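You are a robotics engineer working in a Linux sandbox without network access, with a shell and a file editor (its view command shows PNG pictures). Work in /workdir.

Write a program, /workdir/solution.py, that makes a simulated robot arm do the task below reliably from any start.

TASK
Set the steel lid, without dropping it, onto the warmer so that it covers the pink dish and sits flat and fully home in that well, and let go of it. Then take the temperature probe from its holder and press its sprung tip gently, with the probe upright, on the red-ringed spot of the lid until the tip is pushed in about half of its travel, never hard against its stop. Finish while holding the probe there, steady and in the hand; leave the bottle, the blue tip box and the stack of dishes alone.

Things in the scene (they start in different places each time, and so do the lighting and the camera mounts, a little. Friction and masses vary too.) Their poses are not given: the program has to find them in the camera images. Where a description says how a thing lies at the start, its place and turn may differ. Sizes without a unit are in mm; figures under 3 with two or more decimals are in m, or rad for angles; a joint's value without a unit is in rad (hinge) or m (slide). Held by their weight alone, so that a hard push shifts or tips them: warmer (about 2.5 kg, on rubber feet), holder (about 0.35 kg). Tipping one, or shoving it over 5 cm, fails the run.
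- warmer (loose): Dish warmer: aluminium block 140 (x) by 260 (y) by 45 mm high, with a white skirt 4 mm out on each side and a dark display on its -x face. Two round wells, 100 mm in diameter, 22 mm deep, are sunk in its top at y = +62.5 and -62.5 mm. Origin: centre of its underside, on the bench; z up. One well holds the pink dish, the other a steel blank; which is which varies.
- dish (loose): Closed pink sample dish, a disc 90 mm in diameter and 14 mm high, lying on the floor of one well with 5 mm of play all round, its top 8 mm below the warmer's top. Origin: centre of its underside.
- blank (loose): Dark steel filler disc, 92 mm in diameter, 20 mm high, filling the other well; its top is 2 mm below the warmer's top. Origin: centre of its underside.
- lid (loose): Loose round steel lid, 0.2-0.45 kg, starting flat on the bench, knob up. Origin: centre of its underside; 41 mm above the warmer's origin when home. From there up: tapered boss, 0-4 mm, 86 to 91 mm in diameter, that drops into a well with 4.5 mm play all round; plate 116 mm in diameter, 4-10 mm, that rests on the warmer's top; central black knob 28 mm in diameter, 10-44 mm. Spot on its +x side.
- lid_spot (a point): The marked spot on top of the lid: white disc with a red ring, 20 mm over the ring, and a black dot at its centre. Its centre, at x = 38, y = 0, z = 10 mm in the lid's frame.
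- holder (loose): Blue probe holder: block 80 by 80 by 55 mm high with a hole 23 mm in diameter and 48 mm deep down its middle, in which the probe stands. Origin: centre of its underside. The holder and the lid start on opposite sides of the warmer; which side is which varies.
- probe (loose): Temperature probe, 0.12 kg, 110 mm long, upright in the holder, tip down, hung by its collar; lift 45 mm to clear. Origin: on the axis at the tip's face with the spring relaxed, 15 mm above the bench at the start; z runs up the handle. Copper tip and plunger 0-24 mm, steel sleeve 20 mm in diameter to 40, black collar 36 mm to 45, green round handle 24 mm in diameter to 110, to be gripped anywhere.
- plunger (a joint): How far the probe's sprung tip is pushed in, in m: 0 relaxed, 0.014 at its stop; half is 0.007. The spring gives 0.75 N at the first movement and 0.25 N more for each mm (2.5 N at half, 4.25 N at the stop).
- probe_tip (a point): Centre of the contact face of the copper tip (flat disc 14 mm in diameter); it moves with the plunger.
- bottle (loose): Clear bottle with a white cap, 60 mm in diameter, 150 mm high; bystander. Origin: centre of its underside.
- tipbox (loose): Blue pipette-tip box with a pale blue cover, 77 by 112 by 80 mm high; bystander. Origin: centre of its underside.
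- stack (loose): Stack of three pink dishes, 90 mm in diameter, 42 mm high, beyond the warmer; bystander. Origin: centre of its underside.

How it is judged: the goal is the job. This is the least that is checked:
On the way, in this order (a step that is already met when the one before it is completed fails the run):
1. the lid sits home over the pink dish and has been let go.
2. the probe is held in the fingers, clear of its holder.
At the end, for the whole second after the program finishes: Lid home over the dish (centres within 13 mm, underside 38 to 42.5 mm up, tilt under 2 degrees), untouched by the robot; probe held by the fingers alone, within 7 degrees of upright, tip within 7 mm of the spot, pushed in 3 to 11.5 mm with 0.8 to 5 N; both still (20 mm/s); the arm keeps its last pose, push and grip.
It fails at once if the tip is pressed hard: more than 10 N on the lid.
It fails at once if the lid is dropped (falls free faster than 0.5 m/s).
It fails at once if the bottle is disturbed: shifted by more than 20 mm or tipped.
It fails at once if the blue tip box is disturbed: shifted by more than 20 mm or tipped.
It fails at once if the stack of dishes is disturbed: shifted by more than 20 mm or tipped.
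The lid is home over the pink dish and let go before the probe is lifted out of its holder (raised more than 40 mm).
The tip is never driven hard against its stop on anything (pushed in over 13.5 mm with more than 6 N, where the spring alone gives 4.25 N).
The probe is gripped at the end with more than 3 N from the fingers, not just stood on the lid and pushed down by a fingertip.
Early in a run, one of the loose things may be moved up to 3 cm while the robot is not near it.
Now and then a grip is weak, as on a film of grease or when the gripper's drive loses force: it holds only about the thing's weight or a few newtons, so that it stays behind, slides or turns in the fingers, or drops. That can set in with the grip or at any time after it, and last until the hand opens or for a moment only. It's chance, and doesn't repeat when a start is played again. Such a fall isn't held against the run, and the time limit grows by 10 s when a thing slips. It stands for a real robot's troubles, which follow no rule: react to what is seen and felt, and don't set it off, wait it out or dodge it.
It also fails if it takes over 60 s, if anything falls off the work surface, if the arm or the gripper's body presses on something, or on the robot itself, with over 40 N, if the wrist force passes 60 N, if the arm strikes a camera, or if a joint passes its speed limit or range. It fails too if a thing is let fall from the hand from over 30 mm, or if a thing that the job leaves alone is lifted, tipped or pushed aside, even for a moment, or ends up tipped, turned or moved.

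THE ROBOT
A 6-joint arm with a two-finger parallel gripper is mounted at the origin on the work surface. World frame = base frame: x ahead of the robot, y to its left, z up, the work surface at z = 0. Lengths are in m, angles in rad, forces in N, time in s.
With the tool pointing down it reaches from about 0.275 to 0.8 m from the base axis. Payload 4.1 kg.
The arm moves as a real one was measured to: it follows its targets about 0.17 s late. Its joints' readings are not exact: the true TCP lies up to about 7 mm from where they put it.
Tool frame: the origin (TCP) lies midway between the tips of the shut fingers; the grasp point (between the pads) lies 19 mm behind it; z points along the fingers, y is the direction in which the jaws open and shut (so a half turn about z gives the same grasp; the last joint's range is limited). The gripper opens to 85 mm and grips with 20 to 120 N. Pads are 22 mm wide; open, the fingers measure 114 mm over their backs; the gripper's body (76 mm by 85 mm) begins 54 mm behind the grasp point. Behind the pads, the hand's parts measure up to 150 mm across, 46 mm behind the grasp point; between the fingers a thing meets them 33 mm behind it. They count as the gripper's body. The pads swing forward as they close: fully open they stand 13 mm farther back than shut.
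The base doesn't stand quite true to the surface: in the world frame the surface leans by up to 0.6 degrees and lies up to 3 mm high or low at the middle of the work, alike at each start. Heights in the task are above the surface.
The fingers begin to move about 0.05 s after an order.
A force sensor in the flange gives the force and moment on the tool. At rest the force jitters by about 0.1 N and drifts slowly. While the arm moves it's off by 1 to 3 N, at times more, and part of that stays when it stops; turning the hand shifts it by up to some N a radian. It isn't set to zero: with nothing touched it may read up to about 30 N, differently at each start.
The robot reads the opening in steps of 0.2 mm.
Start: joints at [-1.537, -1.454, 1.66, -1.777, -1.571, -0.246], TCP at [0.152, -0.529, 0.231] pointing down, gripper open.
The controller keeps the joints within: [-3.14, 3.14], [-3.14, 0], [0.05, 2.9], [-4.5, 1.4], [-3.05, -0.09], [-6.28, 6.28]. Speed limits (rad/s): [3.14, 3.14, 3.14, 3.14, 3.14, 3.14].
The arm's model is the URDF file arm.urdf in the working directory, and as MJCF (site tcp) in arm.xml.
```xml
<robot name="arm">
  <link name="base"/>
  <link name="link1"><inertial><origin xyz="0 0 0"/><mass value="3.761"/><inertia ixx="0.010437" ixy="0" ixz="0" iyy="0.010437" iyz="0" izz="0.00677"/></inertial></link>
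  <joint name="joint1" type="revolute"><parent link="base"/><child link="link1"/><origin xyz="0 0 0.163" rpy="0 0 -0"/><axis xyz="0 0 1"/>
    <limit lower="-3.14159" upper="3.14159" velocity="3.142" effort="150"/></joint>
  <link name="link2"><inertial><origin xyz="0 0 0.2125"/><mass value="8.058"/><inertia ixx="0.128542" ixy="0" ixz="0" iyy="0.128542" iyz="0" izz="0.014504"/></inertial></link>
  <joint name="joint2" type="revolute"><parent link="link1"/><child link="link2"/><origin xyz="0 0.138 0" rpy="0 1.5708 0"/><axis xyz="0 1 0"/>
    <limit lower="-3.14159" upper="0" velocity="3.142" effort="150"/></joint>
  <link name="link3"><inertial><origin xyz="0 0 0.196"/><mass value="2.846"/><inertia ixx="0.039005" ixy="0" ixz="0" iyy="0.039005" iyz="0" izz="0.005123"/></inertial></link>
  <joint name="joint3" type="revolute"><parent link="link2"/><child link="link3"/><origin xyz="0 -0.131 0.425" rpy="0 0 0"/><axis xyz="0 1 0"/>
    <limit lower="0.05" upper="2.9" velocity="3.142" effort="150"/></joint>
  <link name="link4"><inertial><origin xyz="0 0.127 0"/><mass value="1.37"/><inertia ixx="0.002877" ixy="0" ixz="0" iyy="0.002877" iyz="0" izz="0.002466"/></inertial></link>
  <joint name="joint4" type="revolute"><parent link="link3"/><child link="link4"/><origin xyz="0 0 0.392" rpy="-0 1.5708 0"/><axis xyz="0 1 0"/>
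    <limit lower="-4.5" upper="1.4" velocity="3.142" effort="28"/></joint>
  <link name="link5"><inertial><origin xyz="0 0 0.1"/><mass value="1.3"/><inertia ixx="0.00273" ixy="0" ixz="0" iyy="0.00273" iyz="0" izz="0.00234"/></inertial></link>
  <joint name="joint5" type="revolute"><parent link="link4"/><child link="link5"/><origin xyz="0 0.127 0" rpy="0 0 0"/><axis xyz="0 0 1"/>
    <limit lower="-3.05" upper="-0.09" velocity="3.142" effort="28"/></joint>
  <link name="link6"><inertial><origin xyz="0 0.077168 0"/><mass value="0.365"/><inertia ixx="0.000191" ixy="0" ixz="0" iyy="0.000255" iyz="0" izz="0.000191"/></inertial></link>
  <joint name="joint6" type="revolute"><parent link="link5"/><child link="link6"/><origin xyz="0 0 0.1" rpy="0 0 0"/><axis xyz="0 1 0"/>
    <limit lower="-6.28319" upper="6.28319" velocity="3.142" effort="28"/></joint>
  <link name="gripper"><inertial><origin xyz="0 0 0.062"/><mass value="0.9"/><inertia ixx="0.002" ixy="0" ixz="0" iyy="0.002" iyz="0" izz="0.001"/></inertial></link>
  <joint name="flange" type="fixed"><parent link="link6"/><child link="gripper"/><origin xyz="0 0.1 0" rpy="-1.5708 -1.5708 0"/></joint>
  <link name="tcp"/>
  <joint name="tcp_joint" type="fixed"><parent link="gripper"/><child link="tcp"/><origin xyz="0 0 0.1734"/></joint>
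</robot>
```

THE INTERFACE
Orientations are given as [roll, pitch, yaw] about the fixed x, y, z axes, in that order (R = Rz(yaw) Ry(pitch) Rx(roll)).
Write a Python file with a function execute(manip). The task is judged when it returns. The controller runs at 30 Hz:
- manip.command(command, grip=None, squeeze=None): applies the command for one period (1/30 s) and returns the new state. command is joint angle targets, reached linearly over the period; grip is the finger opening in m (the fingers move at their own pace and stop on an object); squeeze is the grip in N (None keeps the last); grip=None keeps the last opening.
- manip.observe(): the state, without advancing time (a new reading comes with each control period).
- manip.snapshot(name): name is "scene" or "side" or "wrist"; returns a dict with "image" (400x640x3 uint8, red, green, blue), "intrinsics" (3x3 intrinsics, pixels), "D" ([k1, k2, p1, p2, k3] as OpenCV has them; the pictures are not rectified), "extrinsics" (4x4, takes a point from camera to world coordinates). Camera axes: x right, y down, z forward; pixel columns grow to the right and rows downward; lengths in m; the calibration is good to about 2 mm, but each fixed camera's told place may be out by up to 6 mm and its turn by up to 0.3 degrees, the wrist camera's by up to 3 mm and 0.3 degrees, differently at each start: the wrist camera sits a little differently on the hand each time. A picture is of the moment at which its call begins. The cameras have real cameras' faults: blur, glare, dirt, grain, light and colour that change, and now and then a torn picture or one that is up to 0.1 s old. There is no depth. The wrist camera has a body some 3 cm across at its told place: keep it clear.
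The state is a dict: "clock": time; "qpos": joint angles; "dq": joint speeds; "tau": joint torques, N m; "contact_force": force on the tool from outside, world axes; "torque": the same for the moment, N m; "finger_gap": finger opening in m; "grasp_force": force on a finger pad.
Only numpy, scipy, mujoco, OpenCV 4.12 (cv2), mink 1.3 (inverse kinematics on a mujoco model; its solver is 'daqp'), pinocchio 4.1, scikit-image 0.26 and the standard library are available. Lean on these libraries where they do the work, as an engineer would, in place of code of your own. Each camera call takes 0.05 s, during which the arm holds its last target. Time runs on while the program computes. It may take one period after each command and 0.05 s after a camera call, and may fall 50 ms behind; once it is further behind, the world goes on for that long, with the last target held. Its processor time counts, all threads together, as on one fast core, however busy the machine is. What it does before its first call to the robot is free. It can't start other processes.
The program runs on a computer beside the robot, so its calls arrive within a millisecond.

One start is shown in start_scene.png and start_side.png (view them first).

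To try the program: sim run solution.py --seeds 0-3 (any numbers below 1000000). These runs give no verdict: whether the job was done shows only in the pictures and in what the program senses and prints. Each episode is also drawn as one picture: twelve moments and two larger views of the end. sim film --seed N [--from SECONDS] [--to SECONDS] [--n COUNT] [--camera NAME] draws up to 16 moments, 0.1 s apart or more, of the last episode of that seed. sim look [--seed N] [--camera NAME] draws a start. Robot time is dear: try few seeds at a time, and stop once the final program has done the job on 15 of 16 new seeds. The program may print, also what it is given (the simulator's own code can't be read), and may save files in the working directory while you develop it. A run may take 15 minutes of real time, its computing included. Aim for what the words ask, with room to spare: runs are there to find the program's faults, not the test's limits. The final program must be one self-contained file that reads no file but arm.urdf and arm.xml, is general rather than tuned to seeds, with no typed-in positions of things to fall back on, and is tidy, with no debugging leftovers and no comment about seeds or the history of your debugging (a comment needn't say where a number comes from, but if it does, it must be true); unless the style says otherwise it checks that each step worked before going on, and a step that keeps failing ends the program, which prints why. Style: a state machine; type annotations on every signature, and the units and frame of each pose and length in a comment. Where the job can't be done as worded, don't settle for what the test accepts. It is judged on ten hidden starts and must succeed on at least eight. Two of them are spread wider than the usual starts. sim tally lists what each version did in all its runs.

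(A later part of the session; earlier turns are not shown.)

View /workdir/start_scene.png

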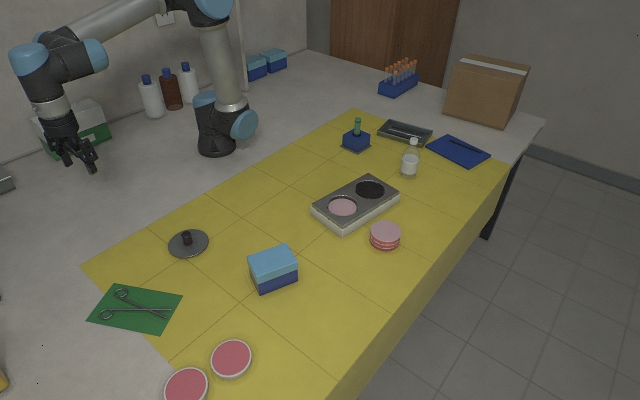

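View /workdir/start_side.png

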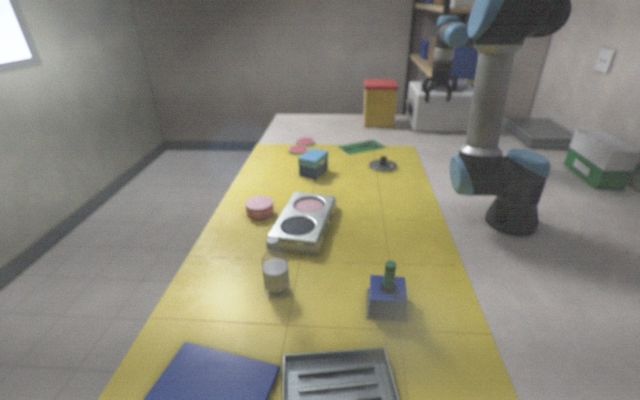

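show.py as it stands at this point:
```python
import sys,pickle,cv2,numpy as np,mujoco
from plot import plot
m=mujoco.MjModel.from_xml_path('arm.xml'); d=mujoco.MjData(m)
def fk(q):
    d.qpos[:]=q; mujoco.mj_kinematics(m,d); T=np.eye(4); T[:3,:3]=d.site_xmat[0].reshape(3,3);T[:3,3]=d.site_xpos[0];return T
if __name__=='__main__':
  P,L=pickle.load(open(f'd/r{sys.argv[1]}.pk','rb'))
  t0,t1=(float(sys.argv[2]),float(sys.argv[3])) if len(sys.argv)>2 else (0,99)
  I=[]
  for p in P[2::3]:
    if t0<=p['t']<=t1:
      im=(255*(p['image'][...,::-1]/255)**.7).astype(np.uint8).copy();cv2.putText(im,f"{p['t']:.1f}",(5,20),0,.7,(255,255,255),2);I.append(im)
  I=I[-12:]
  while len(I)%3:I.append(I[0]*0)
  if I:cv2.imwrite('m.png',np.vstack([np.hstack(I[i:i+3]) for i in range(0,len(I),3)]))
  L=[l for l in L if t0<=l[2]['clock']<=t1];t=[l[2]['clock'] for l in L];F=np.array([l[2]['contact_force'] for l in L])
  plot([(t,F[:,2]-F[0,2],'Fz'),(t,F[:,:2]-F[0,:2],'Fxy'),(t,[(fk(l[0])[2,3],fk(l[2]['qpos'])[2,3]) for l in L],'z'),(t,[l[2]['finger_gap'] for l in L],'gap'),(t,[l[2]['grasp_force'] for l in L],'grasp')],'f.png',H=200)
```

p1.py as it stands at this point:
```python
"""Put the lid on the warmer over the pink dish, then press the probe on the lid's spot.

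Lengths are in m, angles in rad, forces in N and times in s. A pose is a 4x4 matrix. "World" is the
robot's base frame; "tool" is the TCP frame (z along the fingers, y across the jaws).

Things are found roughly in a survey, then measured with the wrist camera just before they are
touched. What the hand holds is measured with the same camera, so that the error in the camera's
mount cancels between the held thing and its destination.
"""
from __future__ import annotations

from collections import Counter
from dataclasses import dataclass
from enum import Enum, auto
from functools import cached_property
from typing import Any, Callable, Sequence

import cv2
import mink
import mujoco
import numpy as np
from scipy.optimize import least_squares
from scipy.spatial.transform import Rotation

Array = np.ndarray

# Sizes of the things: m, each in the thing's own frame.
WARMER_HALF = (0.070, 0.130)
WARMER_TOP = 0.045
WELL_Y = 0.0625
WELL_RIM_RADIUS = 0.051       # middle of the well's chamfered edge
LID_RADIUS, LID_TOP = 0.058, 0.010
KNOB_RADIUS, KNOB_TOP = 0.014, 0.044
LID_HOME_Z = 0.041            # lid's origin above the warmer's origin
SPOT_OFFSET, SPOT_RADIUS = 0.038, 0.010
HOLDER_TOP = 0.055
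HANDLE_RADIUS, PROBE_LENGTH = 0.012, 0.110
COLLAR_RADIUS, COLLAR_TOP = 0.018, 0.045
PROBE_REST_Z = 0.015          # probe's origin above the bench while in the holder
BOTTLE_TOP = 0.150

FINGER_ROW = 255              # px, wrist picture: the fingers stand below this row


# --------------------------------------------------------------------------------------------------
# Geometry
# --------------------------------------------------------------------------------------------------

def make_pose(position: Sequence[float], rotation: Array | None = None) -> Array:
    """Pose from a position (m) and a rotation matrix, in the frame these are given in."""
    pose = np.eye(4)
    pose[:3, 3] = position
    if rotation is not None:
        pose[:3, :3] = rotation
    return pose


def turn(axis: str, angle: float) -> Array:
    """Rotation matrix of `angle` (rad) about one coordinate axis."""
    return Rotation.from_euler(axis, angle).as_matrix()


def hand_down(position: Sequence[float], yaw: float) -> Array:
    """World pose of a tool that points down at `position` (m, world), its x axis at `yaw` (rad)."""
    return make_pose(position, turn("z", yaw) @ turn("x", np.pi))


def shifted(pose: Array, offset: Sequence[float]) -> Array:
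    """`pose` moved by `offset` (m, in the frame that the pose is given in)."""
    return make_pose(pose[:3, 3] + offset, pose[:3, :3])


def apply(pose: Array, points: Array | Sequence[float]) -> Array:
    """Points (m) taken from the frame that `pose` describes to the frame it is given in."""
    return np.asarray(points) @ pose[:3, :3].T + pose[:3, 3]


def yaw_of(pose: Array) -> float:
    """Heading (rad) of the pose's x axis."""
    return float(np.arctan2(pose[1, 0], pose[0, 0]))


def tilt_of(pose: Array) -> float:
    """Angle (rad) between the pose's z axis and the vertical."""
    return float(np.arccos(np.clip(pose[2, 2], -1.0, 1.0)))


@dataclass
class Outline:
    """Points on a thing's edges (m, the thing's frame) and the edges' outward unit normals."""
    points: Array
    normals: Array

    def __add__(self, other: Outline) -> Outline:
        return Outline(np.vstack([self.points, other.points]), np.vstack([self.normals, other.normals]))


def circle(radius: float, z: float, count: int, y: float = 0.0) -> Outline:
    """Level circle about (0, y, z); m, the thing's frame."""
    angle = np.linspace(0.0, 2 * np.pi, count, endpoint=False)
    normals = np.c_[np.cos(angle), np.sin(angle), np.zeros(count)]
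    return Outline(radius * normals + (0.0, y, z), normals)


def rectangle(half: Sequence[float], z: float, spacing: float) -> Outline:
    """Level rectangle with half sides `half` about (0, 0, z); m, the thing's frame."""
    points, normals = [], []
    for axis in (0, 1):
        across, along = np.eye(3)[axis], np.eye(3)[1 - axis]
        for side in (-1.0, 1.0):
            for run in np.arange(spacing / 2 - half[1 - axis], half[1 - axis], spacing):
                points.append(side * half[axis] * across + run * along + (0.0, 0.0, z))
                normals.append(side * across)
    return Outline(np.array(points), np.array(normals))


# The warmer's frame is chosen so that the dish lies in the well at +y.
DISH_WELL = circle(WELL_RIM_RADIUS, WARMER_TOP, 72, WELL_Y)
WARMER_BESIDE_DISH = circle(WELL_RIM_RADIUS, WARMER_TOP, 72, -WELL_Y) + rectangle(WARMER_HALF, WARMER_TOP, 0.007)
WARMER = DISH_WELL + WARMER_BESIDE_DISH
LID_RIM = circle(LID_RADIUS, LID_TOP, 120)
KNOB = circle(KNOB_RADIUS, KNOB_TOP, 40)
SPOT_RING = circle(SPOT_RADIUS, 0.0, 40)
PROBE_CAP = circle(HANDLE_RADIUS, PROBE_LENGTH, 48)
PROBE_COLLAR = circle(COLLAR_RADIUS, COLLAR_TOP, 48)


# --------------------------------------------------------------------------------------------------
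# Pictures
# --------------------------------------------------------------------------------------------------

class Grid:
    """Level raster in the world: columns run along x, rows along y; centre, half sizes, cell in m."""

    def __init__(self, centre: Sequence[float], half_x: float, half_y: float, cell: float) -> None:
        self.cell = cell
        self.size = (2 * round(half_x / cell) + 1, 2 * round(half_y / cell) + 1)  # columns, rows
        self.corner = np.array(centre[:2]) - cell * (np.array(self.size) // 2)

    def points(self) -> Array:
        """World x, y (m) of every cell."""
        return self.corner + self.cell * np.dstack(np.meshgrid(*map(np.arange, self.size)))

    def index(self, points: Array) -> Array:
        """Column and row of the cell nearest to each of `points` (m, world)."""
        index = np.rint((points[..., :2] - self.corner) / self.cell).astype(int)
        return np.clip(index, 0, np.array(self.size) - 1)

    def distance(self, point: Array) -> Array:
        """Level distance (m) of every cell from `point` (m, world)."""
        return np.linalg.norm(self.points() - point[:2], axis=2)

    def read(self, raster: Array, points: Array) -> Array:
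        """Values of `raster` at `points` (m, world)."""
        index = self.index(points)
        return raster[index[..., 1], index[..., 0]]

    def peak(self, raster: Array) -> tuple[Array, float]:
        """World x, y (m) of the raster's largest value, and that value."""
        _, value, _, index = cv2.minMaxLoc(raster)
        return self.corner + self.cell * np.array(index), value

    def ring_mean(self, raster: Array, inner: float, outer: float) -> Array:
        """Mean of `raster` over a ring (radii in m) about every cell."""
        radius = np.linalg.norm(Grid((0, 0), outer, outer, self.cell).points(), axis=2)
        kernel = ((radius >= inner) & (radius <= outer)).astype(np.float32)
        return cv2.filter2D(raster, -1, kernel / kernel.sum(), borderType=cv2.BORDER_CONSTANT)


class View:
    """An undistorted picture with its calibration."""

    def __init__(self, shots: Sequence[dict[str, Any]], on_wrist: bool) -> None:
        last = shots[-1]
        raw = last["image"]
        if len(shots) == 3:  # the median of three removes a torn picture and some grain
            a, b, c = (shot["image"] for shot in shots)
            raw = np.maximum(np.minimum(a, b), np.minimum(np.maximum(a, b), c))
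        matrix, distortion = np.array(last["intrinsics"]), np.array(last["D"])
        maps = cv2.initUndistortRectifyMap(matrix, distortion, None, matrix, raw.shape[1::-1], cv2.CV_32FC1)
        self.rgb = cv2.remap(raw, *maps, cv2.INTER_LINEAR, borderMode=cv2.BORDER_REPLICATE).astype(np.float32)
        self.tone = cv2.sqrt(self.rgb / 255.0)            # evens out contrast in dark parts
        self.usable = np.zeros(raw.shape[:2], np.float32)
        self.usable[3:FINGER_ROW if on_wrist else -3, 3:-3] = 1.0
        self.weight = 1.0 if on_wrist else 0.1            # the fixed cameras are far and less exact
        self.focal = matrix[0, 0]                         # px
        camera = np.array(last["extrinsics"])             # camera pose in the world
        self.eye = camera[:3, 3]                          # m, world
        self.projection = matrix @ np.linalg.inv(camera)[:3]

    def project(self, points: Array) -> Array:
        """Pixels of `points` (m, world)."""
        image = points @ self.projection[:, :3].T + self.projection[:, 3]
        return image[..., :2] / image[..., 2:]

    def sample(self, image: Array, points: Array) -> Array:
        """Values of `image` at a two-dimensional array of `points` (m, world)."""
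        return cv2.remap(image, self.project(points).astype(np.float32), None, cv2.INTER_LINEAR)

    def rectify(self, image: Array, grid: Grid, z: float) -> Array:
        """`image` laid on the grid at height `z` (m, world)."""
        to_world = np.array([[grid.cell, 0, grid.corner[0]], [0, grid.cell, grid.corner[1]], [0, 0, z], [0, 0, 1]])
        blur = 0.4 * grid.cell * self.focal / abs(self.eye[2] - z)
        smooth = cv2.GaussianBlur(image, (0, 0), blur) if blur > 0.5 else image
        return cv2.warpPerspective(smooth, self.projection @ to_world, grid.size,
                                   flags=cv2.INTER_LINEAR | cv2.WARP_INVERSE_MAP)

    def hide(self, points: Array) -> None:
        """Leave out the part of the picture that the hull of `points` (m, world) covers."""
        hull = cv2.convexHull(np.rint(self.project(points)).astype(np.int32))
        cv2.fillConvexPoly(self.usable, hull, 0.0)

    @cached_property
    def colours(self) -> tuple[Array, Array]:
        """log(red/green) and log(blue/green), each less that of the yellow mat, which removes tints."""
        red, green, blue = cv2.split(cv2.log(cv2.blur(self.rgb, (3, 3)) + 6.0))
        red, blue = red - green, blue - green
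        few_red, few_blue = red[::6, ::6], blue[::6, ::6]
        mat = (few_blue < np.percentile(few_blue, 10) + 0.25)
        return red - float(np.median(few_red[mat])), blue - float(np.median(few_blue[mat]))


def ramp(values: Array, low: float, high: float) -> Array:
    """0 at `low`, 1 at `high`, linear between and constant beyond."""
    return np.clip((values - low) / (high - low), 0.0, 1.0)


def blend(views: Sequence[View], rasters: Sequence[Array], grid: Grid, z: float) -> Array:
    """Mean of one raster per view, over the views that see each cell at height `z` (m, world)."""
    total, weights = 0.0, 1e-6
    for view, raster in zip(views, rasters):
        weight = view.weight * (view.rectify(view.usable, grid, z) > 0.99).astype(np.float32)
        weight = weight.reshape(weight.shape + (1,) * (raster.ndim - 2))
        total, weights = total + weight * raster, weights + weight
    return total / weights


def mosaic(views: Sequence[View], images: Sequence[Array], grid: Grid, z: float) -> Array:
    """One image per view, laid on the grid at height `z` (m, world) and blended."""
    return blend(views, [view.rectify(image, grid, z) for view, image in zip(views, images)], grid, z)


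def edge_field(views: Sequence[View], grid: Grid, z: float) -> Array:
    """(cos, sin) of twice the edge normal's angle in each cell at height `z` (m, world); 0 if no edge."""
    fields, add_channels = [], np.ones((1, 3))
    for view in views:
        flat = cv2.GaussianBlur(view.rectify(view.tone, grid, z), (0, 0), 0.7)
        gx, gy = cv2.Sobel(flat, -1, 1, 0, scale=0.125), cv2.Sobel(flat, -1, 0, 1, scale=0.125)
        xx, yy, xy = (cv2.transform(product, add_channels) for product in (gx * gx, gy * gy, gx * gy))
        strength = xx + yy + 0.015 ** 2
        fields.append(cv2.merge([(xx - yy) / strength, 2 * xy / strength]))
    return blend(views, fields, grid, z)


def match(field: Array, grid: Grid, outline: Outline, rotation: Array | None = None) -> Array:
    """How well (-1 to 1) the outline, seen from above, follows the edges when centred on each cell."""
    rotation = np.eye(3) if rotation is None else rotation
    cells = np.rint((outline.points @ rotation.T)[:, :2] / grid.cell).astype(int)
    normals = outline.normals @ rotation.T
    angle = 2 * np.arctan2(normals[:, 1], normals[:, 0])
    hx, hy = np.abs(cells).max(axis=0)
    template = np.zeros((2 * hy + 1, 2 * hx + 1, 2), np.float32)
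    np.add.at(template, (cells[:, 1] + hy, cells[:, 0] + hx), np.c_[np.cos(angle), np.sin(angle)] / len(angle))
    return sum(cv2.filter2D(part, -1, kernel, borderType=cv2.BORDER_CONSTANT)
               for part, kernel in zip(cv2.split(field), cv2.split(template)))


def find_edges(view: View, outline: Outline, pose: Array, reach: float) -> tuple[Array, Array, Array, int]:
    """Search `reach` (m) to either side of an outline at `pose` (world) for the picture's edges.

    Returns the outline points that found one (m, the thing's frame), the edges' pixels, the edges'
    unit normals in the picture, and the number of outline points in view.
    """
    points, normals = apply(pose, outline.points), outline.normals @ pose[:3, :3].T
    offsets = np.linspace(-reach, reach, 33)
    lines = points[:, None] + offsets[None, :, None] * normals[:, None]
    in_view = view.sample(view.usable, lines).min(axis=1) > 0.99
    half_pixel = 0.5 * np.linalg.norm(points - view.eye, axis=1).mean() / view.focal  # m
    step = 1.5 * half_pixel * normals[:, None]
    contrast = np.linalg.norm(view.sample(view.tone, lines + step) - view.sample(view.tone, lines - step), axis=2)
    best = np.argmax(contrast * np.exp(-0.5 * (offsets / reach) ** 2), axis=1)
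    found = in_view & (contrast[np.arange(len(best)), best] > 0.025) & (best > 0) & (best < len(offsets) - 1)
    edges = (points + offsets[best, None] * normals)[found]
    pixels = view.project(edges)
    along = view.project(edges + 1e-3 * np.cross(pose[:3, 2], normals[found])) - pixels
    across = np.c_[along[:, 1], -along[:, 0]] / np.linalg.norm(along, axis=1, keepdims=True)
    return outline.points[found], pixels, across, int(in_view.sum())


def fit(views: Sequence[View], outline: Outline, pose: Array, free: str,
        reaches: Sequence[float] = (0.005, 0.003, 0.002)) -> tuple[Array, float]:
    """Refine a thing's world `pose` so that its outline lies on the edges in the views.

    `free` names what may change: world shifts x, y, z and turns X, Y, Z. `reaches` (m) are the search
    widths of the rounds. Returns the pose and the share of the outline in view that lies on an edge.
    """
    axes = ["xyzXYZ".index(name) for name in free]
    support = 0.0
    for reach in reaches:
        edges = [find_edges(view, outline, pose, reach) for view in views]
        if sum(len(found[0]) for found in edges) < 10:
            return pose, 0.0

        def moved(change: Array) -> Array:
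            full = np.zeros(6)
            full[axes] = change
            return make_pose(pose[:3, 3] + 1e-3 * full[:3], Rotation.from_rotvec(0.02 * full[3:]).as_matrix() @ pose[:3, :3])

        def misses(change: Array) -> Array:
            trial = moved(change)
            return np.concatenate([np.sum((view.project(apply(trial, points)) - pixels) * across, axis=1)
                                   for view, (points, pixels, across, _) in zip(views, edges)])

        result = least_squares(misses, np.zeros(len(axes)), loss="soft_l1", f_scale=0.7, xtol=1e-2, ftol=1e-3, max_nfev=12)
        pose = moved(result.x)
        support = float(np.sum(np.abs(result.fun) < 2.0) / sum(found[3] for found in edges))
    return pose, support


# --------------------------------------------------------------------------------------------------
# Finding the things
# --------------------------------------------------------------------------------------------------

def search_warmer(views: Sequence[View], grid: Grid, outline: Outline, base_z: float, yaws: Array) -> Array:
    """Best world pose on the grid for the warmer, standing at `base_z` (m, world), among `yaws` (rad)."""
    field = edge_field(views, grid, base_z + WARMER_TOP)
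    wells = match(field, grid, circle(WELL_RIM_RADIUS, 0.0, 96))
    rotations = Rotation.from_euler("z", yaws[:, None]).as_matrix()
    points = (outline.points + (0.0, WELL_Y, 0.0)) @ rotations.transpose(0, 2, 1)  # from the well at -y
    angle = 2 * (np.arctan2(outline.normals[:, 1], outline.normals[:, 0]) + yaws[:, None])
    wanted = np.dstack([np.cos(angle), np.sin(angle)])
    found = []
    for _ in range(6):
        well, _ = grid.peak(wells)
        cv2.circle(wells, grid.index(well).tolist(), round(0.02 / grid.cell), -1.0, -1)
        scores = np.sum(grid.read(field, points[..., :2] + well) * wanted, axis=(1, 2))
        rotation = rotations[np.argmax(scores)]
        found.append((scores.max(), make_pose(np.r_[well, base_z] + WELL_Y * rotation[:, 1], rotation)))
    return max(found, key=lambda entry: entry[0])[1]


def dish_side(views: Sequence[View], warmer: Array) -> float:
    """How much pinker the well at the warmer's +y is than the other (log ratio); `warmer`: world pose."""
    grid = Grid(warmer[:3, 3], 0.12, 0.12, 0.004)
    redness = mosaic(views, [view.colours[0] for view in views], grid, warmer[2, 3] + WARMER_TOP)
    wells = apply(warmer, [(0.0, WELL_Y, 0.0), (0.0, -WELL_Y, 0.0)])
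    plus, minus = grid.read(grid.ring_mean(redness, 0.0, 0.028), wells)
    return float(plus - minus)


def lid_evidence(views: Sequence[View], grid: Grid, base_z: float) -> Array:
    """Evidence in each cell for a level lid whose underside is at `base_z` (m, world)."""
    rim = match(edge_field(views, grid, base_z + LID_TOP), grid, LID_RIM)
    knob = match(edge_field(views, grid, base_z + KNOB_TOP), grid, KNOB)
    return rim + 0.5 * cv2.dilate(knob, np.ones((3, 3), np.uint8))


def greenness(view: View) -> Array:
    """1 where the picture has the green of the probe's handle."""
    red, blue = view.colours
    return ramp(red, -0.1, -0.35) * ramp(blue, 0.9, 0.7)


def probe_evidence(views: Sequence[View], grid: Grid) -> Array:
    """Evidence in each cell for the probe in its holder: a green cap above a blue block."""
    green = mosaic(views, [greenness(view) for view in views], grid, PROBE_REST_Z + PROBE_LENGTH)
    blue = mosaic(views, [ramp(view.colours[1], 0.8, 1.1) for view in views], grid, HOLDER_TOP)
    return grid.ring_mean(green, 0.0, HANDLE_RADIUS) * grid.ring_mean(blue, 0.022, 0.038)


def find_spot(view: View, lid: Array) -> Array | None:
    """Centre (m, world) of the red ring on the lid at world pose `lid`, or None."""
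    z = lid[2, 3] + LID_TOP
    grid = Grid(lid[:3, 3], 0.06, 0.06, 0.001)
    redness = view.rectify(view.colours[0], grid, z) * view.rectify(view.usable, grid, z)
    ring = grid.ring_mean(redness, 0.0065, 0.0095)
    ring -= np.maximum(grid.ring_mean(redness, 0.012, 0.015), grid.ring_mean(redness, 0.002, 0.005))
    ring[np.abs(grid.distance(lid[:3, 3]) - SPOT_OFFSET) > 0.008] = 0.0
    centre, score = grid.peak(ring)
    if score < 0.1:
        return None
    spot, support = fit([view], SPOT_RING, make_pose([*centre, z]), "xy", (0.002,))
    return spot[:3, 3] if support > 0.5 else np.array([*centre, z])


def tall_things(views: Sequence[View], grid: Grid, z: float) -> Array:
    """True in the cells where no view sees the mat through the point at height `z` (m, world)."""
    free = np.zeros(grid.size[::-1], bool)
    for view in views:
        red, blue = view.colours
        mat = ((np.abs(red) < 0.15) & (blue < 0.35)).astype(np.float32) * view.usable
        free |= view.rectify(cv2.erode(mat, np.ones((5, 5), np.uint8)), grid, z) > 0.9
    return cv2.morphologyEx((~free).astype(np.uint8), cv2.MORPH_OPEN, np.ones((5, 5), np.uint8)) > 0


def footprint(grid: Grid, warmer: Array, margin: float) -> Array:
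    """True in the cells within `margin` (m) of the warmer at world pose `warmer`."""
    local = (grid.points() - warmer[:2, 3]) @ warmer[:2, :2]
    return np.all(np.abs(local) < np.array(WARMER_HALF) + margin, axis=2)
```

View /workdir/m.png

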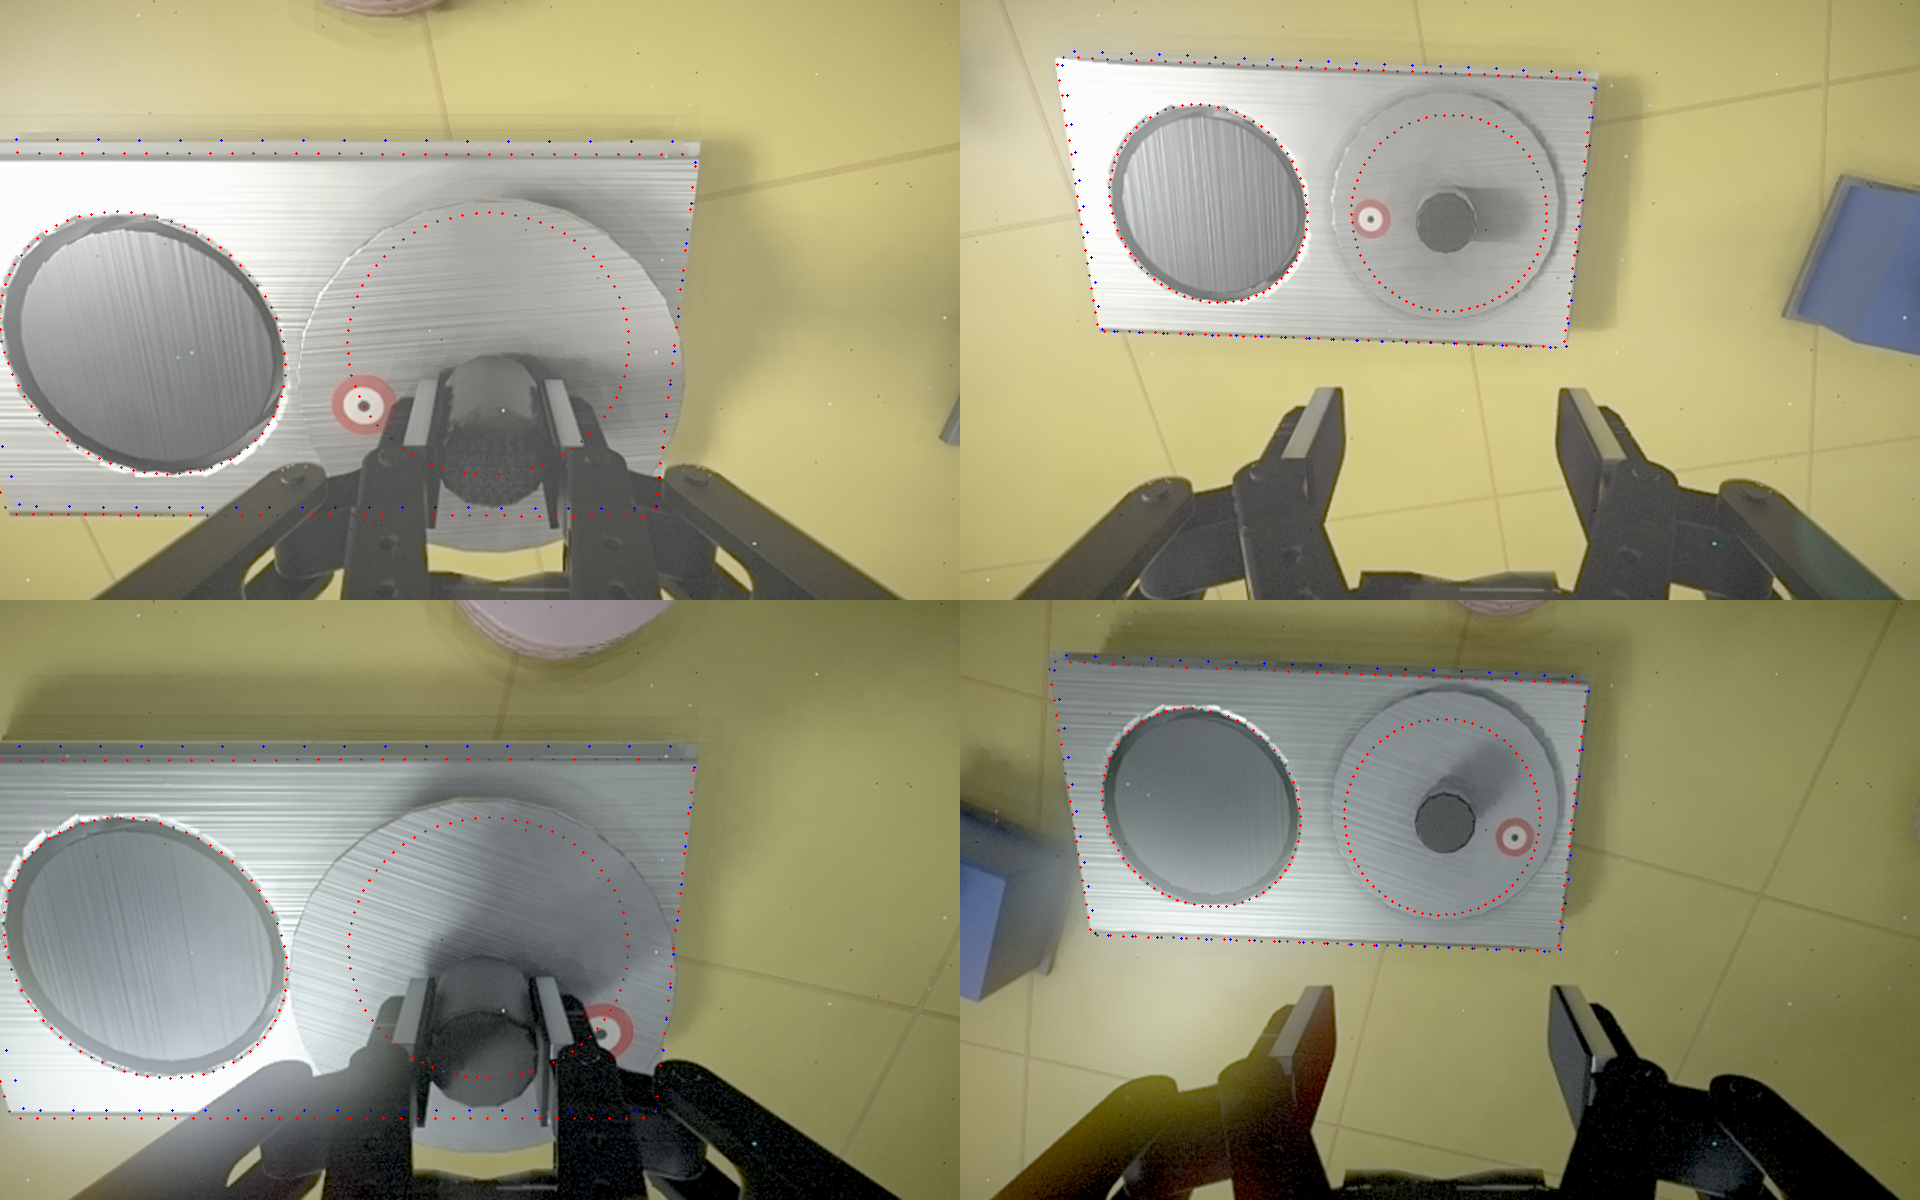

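```bash
cd /workdir; cat > t4.py <<'E'
from p1 import *
from show import fk
import pickle
O=[]
for r,jm,tt in ((1,.0006,(23.5,26.1,30.9)),(2,-.0019,(22.7,25.3,30))):
  P,L=pickle.load(open(f'd/r{r}.pk','rb'));row=[]
  for t in tt:
    i=min([i for i in range(2,len(P),3) if P[i]['name']=='wrist'],key=lambda i:abs(P[i]['t']-t));v=View(P[i-2:i+1],True)
    im=cv2.resize((v.tone*255).astype(np.uint8)[170:390,240:410,::-1],None,fx=3.6,fy=3.6,interpolation=cv2.INTER_CUBIC)
    H=fk(P[i]['q'])@make_pose([0,jm,.066],turn('x',np.pi))
    for o,c in((circle(.012,.107,24),(0,0,255)),(circle(.018,.040,24),(255,0,0)),(circle(.007,0,12),(255,0,255))):
      for u in v.project(apply(H,o.points)):cv2.circle(im,np.rint((u-(240,170)+.5)*3.6-.5).astype(int).tolist(),2,c,-1)
    row.append(im)
  O.append(np.hstack(row))
cv2.imwrite('m.png',np.vstack(O))
E
python3 t4.py
```

View /workdir/m.png

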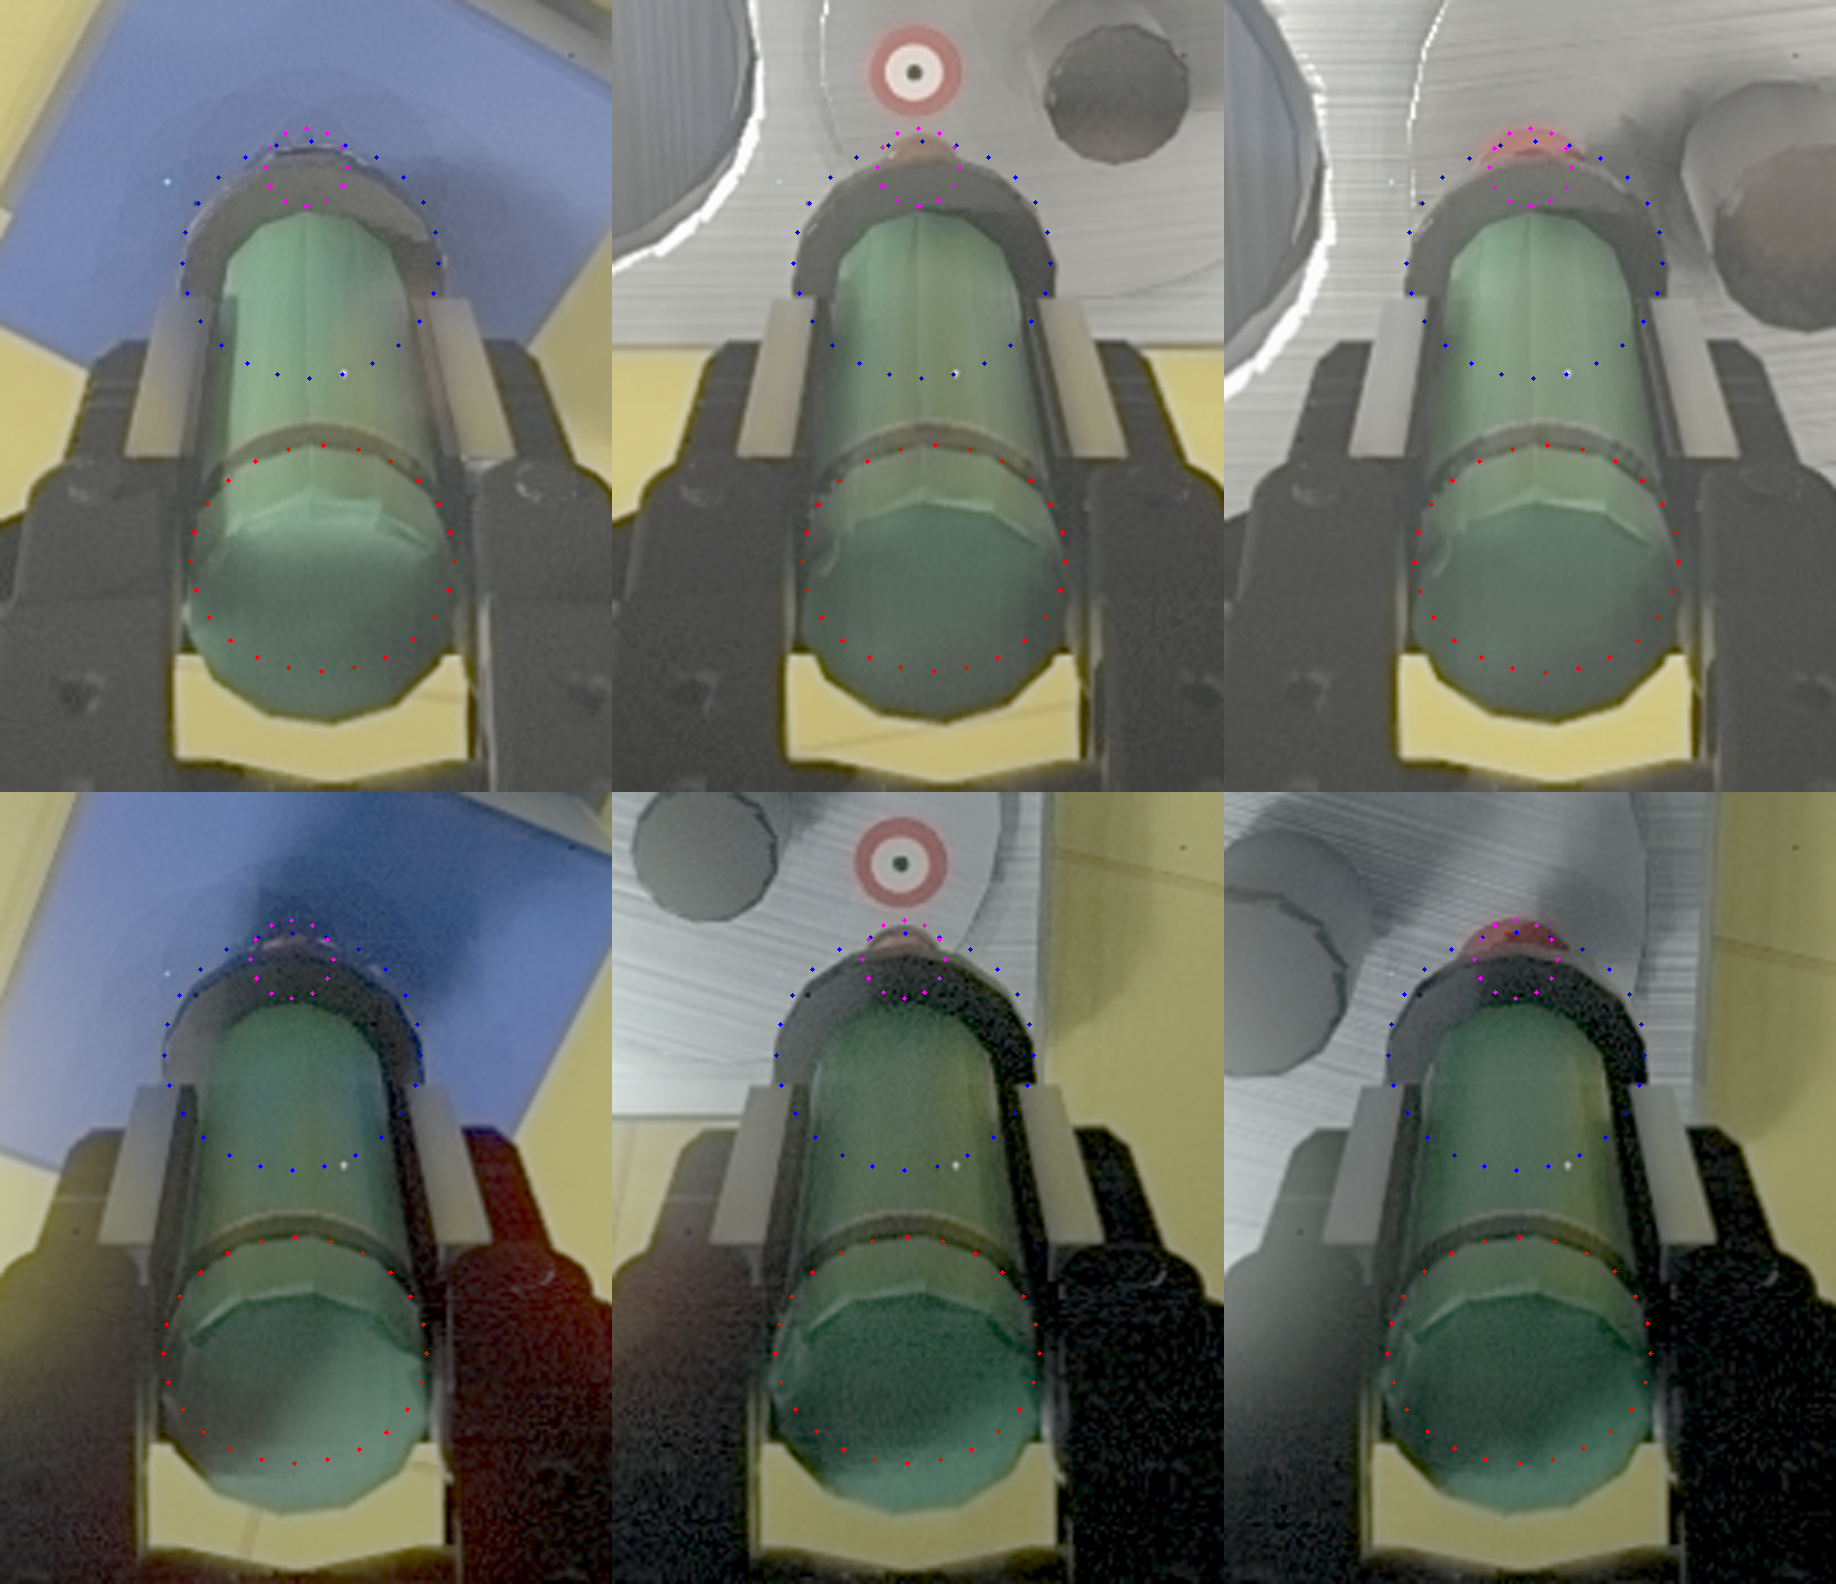

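```bash
cd /workdir; python3 - <<'E'
s=open('p1.py').read()
def rep(a,b):
    global s
    assert a in s,a
    s=s.replace(a,b)
a=s.index('@dataclass\nclass Outline');b=s.index('# ----',s.index('PROBE_COLLAR ='))
s=s[:a]+'''@dataclass
class Outline:
    """Points on a thing's edges (m, the thing's frame) and the edges' outward unit normals."""
    points: Array
    normals: Array
    by_colour: Array  # True where the edge is best told by the change to the mat's yellow

    def __add__(self, other: Outline) -> Outline:
        return Outline(np.vstack([self.points, other.points]), np.vstack([self.normals, other.normals]),
                       np.r_[self.by_colour, other.by_colour])

    def part(self, keep: Array) -> Outline:
        """The points for which `keep` is true."""
        return Outline(self.points[keep], self.normals[keep], self.by_colour[keep])


# What a camera can see of a thing's edges, given the camera's position (m, the thing's frame).
Shape = Callable[[Array], Outline]


def circle(radius: float, z: float, count: int, y: float = 0.0) -> Outline:
    """Level circle about (0, y, z); m, the thing's frame."""
    angle = np.linspace(0.0, 2 * np.pi, count, endpoint=False)
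    normals = np.c_[np.cos(angle), np.sin(angle), np.zeros(count)]
    return Outline(radius * normals + (0.0, y, z), normals, np.zeros(count, bool))


def warmer_shape(eye: Array) -> Outline:
    """The wells' rims and, for each side, the edge that stands out against the mat from `eye`.

    `eye` is in m, in the warmer's frame, which is chosen so that the dish lies in the well at +y.
    """
    outline = circle(WELL_RIM_RADIUS, WARMER_TOP, 72, WELL_Y) + circle(WELL_RIM_RADIUS, WARMER_TOP, 72, -WELL_Y)
    for axis, side in ((0, -1), (0, 1), (1, -1), (1, 1)):
        normal, along, half = side * np.eye(3)[axis], np.eye(3)[1 - axis], WARMER_HALF[axis]
        edges = ((half, WARMER_TOP), (half + SKIRT_WIDTH, SKIRT_TOP), (half + SKIRT_WIDTH, 0.0))
        out, z = max(edges, key=lambda edge: (edge[0] - eye @ normal) / (eye[2] - edge[1]))
        runs = np.arange(0.004 - WARMER_HALF[1 - axis], WARMER_HALF[1 - axis], 0.005)[:, None]
        outline += Outline(out * normal + runs * along + (0.0, 0.0, z), np.tile(normal, (len(runs), 1)),
                           np.ones(len(runs), bool))
    return outline


def lid_shape(eye: Array) -> Outline:
    """The plate's rim and the knob's top, seen from `eye` (m, lid frame)."""
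    return LID_RIM + far_side(KNOB, eye)


def cap_shape(eye: Array) -> Outline:
    """The top of the probe's handle, seen from `eye` (m, probe frame)."""
    return far_side(PROBE_CAP, eye)


def far_side(top: Outline, eye: Array) -> Outline:
    """The part of a cylinder's top edge that stands against the background from `eye` (m, same frame)."""
    return top.part(np.sum(top.normals * (top.points - eye), axis=1) > 0.0)


LID_RIM = circle(LID_RADIUS, LID_TOP, 120)
KNOB = circle(KNOB_RADIUS, KNOB_TOP, 48)
SPOT_RING = circle(SPOT_RADIUS, 0.0, 40)
PROBE_CAP = circle(HANDLE_RADIUS, PROBE_LENGTH, 64)
HANDLE_FOOT = circle(HANDLE_RADIUS, COLLAR_TOP, 64)


'''+s[b:]
rep("WARMER_TOP = 0.045\n","WARMER_TOP = 0.045\nSKIRT_WIDTH, SKIRT_TOP = 0.004, 0.035\n")
rep("FINGER_ROW = 255              # px, wrist picture: the fingers stand below this row",
'''# The part of the wrist picture (px) that the fingers may cover, open or shut.
FINGERS = np.array([(0, 400), (0, 372), (40, 322), (145, 300), (182, 245), (458, 245), (495, 300), (600, 322),
                    (640, 372), (640, 400)])''')
rep("        self.usable[3:FINGER_ROW if on_wrist else -3, 3:-3] = 1.0\n","        self.usable[3:-3, 3:-3] = 1.0\n        if on_wrist:\n            cv2.fillPoly(self.usable, [FINGERS], 0.0)\n")
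rep('''    def hide(self, points: Array) -> None:
        """Leave out the part of the picture that the hull of `points` (m, world) covers."""
        hull = cv2.convexHull(np.rint(self.project(points)).astype(np.int32))
        cv2.fillConvexPoly(self.usable, hull, 0.0)
''','''    def set_usable(self, points: Array, usable: bool) -> None:
        """Use or leave out the part of the picture that the hull of `points` (m, world) covers."""
        hull = cv2.convexHull(np.rint(self.project(points)).astype(np.int32))
        cv2.fillConvexPoly(self.usable, hull, float(usable))

    def outline(self, shape: Shape, pose: Array) -> Outline:
        """What this view sees of a shape at world pose `pose`."""
        return shape(apply(np.linalg.inv(pose), self.eye))

    def contrast(self, points: Array, normals: Array, by_colour: Array) -> Array:
        """Strength of the picture's edge across `normals` at a two-dimensional array of `points` (m, world)."""
        step = normals * 0.9 * np.linalg.norm(points.mean(axis=(0, 1)) - self.eye) / self.focal
        outside, inside = points + step, points - step
        strength = np.linalg.norm(self.sample(self.tone, outside) - self.sample(self.tone, inside), axis=2)
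        if by_colour.any():
            yellower = self.sample(self.colours[1], inside) - self.sample(self.colours[1], outside)
            strength = np.where(by_colour, 0.3 * yellower, strength)
        return strength
''')
rep('''    half_pixel = 0.5 * np.linalg.norm(points - view.eye, axis=1).mean() / view.focal  # m
    step = 1.5 * half_pixel * normals[:, None]
    contrast = np.linalg.norm(view.sample(view.tone, lines + step) - view.sample(view.tone, lines - step), axis=2)
''','''    contrast = view.contrast(lines, normals[:, None], outline.by_colour[:, None])
''')
rep("def fit(views: Sequence[View], outline: Outline,","def fit(views: Sequence[View], shape: Shape,")
rep("find_edges(view, outline, pose, reach) for","find_edges(view, view.outline(shape, pose), pose, reach) for")
rep("def search_warmer(views: Sequence[View], grid: Grid, outline: Outline, base_z","def search_warmer(views: Sequence[View], grid: Grid, base_z")
rep("    field = edge_field(views, grid, base_z + WARMER_TOP)\n","    field = edge_field(views, grid, base_z + WARMER_TOP)\n    outline = warmer_shape(np.array([0.0, 0.0, 0.3]))\n")
rep("fit([view], SPOT_RING,","fit([view], lambda eye: SPOT_RING,")
rep('''def greenness(''','''def search_lid(view: View, near: Array, tilts: Sequence[float]) -> tuple[Array, float]:
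    """World pose and support of the lid near `near` (m, world), tried at each of `tilts` (rad)."""
    guesses = []
    for tilt in tilts:
        level = (0.0, LID_HOME_Z) if tilt == 0.0 else (0.008 + 0.05 * np.sin(tilt),)
        for z in level:
            grid = Grid(near, 0.15, 0.15, 0.002)
            field = edge_field([view], grid, z + LID_TOP)
            for heading in np.arange(0.0, 2 * np.pi, np.pi / 6 if tilt else 2 * np.pi):
                guess = make_pose((*near[:2], z), turn("z", heading) @ turn("y", tilt))
                for _ in range(2):  # the look of the lid depends on where it lies
                    seen = view.flatten(view.outline(lid_shape, guess), guess, z + LID_TOP)
                    guess[:2, 3], score = grid.peak(match(field, grid, seen))
                guesses.append((score, guess))
    guesses.sort(key=lambda entry: -entry[0])
    fits = [fit([view], lid_shape, guess, "xyzXY", (0.006, 0.004, 0.003, 0.002)) for _, guess in guesses[:3]]
    return max(fits, key=lambda entry: entry[1])


def greenness(''')
rep('''    def contrast(self''','''    def flatten(self, outline: Outline, pose: Array, z: float) -> Outline:
        """The outline at world pose `pose` as it is seen at height `z` (m, world), about the pose's x, y."""
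        rays = apply(pose, outline.points) - self.eye
        points = self.eye + rays * (z - self.eye[2]) / rays[:, 2:]
        return Outline(points - pose[:3, 3], outline.normals @ pose[:3, :3].T, outline.by_colour)

    def contrast(self''')
rep('''def match(field: Array, grid: Grid, outline: Outline, rotation: Array | None = None)''','def match(field: Array, grid: Grid, outline: Outline)')
rep('''    rotation = np.eye(3) if rotation is None else rotation
    cells = np.rint((outline.points @ rotation.T)[:, :2] / grid.cell).astype(int)
    normals = outline.normals @ rotation.T
    angle = 2 * np.arctan2(normals[:, 1], normals[:, 0])
''','''    cells = np.rint(outline.points[:, :2] / grid.cell).astype(int)
    angle = 2 * np.arctan2(outline.normals[:, 1], outline.normals[:, 0])
''')
rep('''def find_spot(''','''def probe_slip(view: View, hand: Array, in_hand: Array) -> tuple[Array, float, float]:
    """Search for how the probe has slid and swung between the pads.

    `hand` is the tool's world pose, `in_hand` the probe's expected pose in the tool frame. Returns
    the pose seen in the tool frame, the slide out of the hand (m) and the swing about the jaws' axis (rad).
    """
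    toward_camera = in_hand[:3, :3].T @ (1.0, 0.0, 0.0)
    outline = (PROBE_CAP.part(PROBE_CAP.normals @ toward_camera < -0.7)
               + HANDLE_FOOT.part(HANDLE_FOOT.normals @ toward_camera > 0.5))
    slides, swings = (values.ravel() for values in np.meshgrid(np.arange(-0.012, 0.036, 0.0005),
                                                               np.radians(np.arange(-20.0, 20.1, 0.5))))
    rotations = Rotation.from_euler("y", swings[:, None]).as_matrix()
    pad = np.array([in_hand[0, 3], 0.0, -GRASP_POINT])
    from_pad = apply(in_hand, outline.points) - pad - slides[:, None, None] * in_hand[:3, 2]
    points = apply(hand, pad + from_pad @ rotations.transpose(0, 2, 1))
    step = 0.0008 * outline.normals @ in_hand[:3, :3].T @ rotations.transpose(0, 2, 1) @ hand[:3, :3].T
    green = greenness(view)
    fall = view.sample(green, points - step) - view.sample(green, points + step)
    best = int(np.argmax(fall.mean(axis=1)))
    swing = make_pose(pad, rotations[best]) @ make_pose(-pad)
    print("      slip", slides[best], np.degrees(swings[best]), fall[best].mean())
    return swing @ in_hand @ make_pose((0.0, 0.0, -slides[best])), float(slides[best]), float(swings[best])


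def find_spot(''')
rep("BOTTLE_TOP = 0.150\n","BOTTLE_TOP = 0.150\nGRASP_POINT = 0.019           # middle of the pads, behind the TCP\n")
open('p1.py','w').write(s)
E
cat > t5.py <<'E'
from p1 import *
from show import fk
import pickle,time
np.set_printoptions(precision=4,suppress=True);cv2.setNumThreads(1)
for r,W,jm,pr in ((1,make_pose([0.62,0.0583,0],turn('z',2.9338)),.0006,(.526,-.26,.015)),(2,make_pose([0.6261,0.05,0],turn('z',-2.917)),-.0019,(.519,.246,.015))):
  P,L=pickle.load(open(f'd/r{r}.pk','rb'))
  V=[View(P[i:i+3],P[i]['name']=='wrist') for i in range(0,len(P),3)];H=[fk(p['q']) for p in P[2::3]]
  print('survey',*[ (w[:3,3],yaw_of(w),s) for w,s in [fit(V[2:5],warmer_shape,W,'xyzZ')]])
  for k in (5,8):
    t=time.time();l,s=search_lid(V[k],H[k][:3,3]+.035*H[k][:3,0],[0.]);print('lid',l[:3,3],np.degrees(tilt_of(l)),s,time.time()-t)
  t=time.time();l2,s=search_lid(V[k],l[:3,3],[0,.2,.4,.6]);print('lid',l2[:3,3],np.degrees(tilt_of(l2)),s,time.time()-t)
  V[8].set_usable(apply(l,circle(.06,.01,36).points),False)
  V[7].set_usable(apply(H[7],circle(.061,.006,36).points),False)
  for k in (7,8):
    w=search_warmer([V[k]],Grid(W[:3,3],.15,.2,.002),0,yaw_of(W)+np.radians(np.arange(-20,21)));w2,s=fit([V[k]],warmer_shape,w,'xyzZ');print(k,w[:3,3],yaw_of(w),w2[:3,3],yaw_of(w2),s,apply(w2,(0,WELL_Y,0)))
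  p,s=fit(V[9:11],cap_shape,make_pose(pr),'xyz',(.003,.002,.001));print('probe',p[:3,3],s)
  g=H[11].copy();g[2,3]-=.02;ih=np.linalg.inv(g)@p;print(ih[:3,3])
  for k in (11,12,13):t=time.time();print(probe_slip(V[k],H[k],ih)[0][:3,3],time.time()-t)
E
python3 t5.py
```

```text
survey (array([ 0.6202,  0.0584, -0.0014]), 2.9312233148428106, 0.9728)
lid [ 0.5813  0.3572 -0.0001] 0.2816934151529589 0.9798657718120806 0.158278226852417
lid [ 0.6093 -0.0008  0.0413] 0.23622788586234694 0.9798657718120806 0.12685918807983398
lid [ 0.6093 -0.0008  0.0411] 0.30722962681509175 0.9865771812080537 1.8295221328735352
7 [0.6171 0.0591 0.    ] 2.9338 [0.6181 0.0576 0.0037] 2.935892063831542 0.7980769230769231 [ 0.6053 -0.0036  0.0037]
8 [0.6191 0.0611 0.    ] 2.9338 [0.6195 0.059  0.0033] 2.933629116267361 0.9956896551724138 [ 0.6066 -0.0022  0.0033]
probe [ 0.526  -0.2601  0.0146] 0.98
[0.0003 0.001  0.0662]
      slip -0.0029999999999999923 -0.5 0.62897
[-0.0004  0.001   0.0632] 0.33170104026794434
      slip -0.002499999999999992 -1.0 0.5302219
[-0.0012  0.001   0.0637] 0.06611466407775879
      slip -0.002499999999999992 -1.0 0.52771175
[-0.0012  0.001   0.0637] 0.0664968490600586
survey (array([ 0.626 ,  0.05  , -0.0004]), -2.917022038048006, 0.9885807504078303)
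lid [ 0.5433 -0.3081  0.0013] 0.5745869151119648 1.0 0.13760995864868164
lid [ 0.6431 -0.0137  0.0418] 0.14893038222820698 1.0 0.1754283905029297
lid [ 0.6431 -0.0137  0.0418] 0.15599715692619834 1.0 1.4583168029785156
7 [0.6199 0.0486 0.    ] -2.9519065850398865 [0.6254 0.0465 0.0048] -2.915533684798904 0.8269230769230769 [ 0.6394 -0.0144  0.0048]
8 [0.6231 0.0493 0.    ] -2.8995467074800567 [0.6246 0.0476 0.0045] -2.9103697756018008 0.8577586206896551 [ 0.6389 -0.0132  0.0045]
probe [0.5187 0.246  0.013 ] 1.0
[ 0.     -0.0021  0.0673]
      slip -0.003999999999999993 1.0 0.6907629
[ 0.0015 -0.0021  0.0633] 0.09436821937561035
      slip -0.003999999999999993 1.0 0.673298
[ 0.0015 -0.0021  0.0633] 0.09230971336364746
      slip -0.004499999999999994 0.5 0.75279015
[ 0.0007 -0.0021  0.0628] 0.09452319145202637
```

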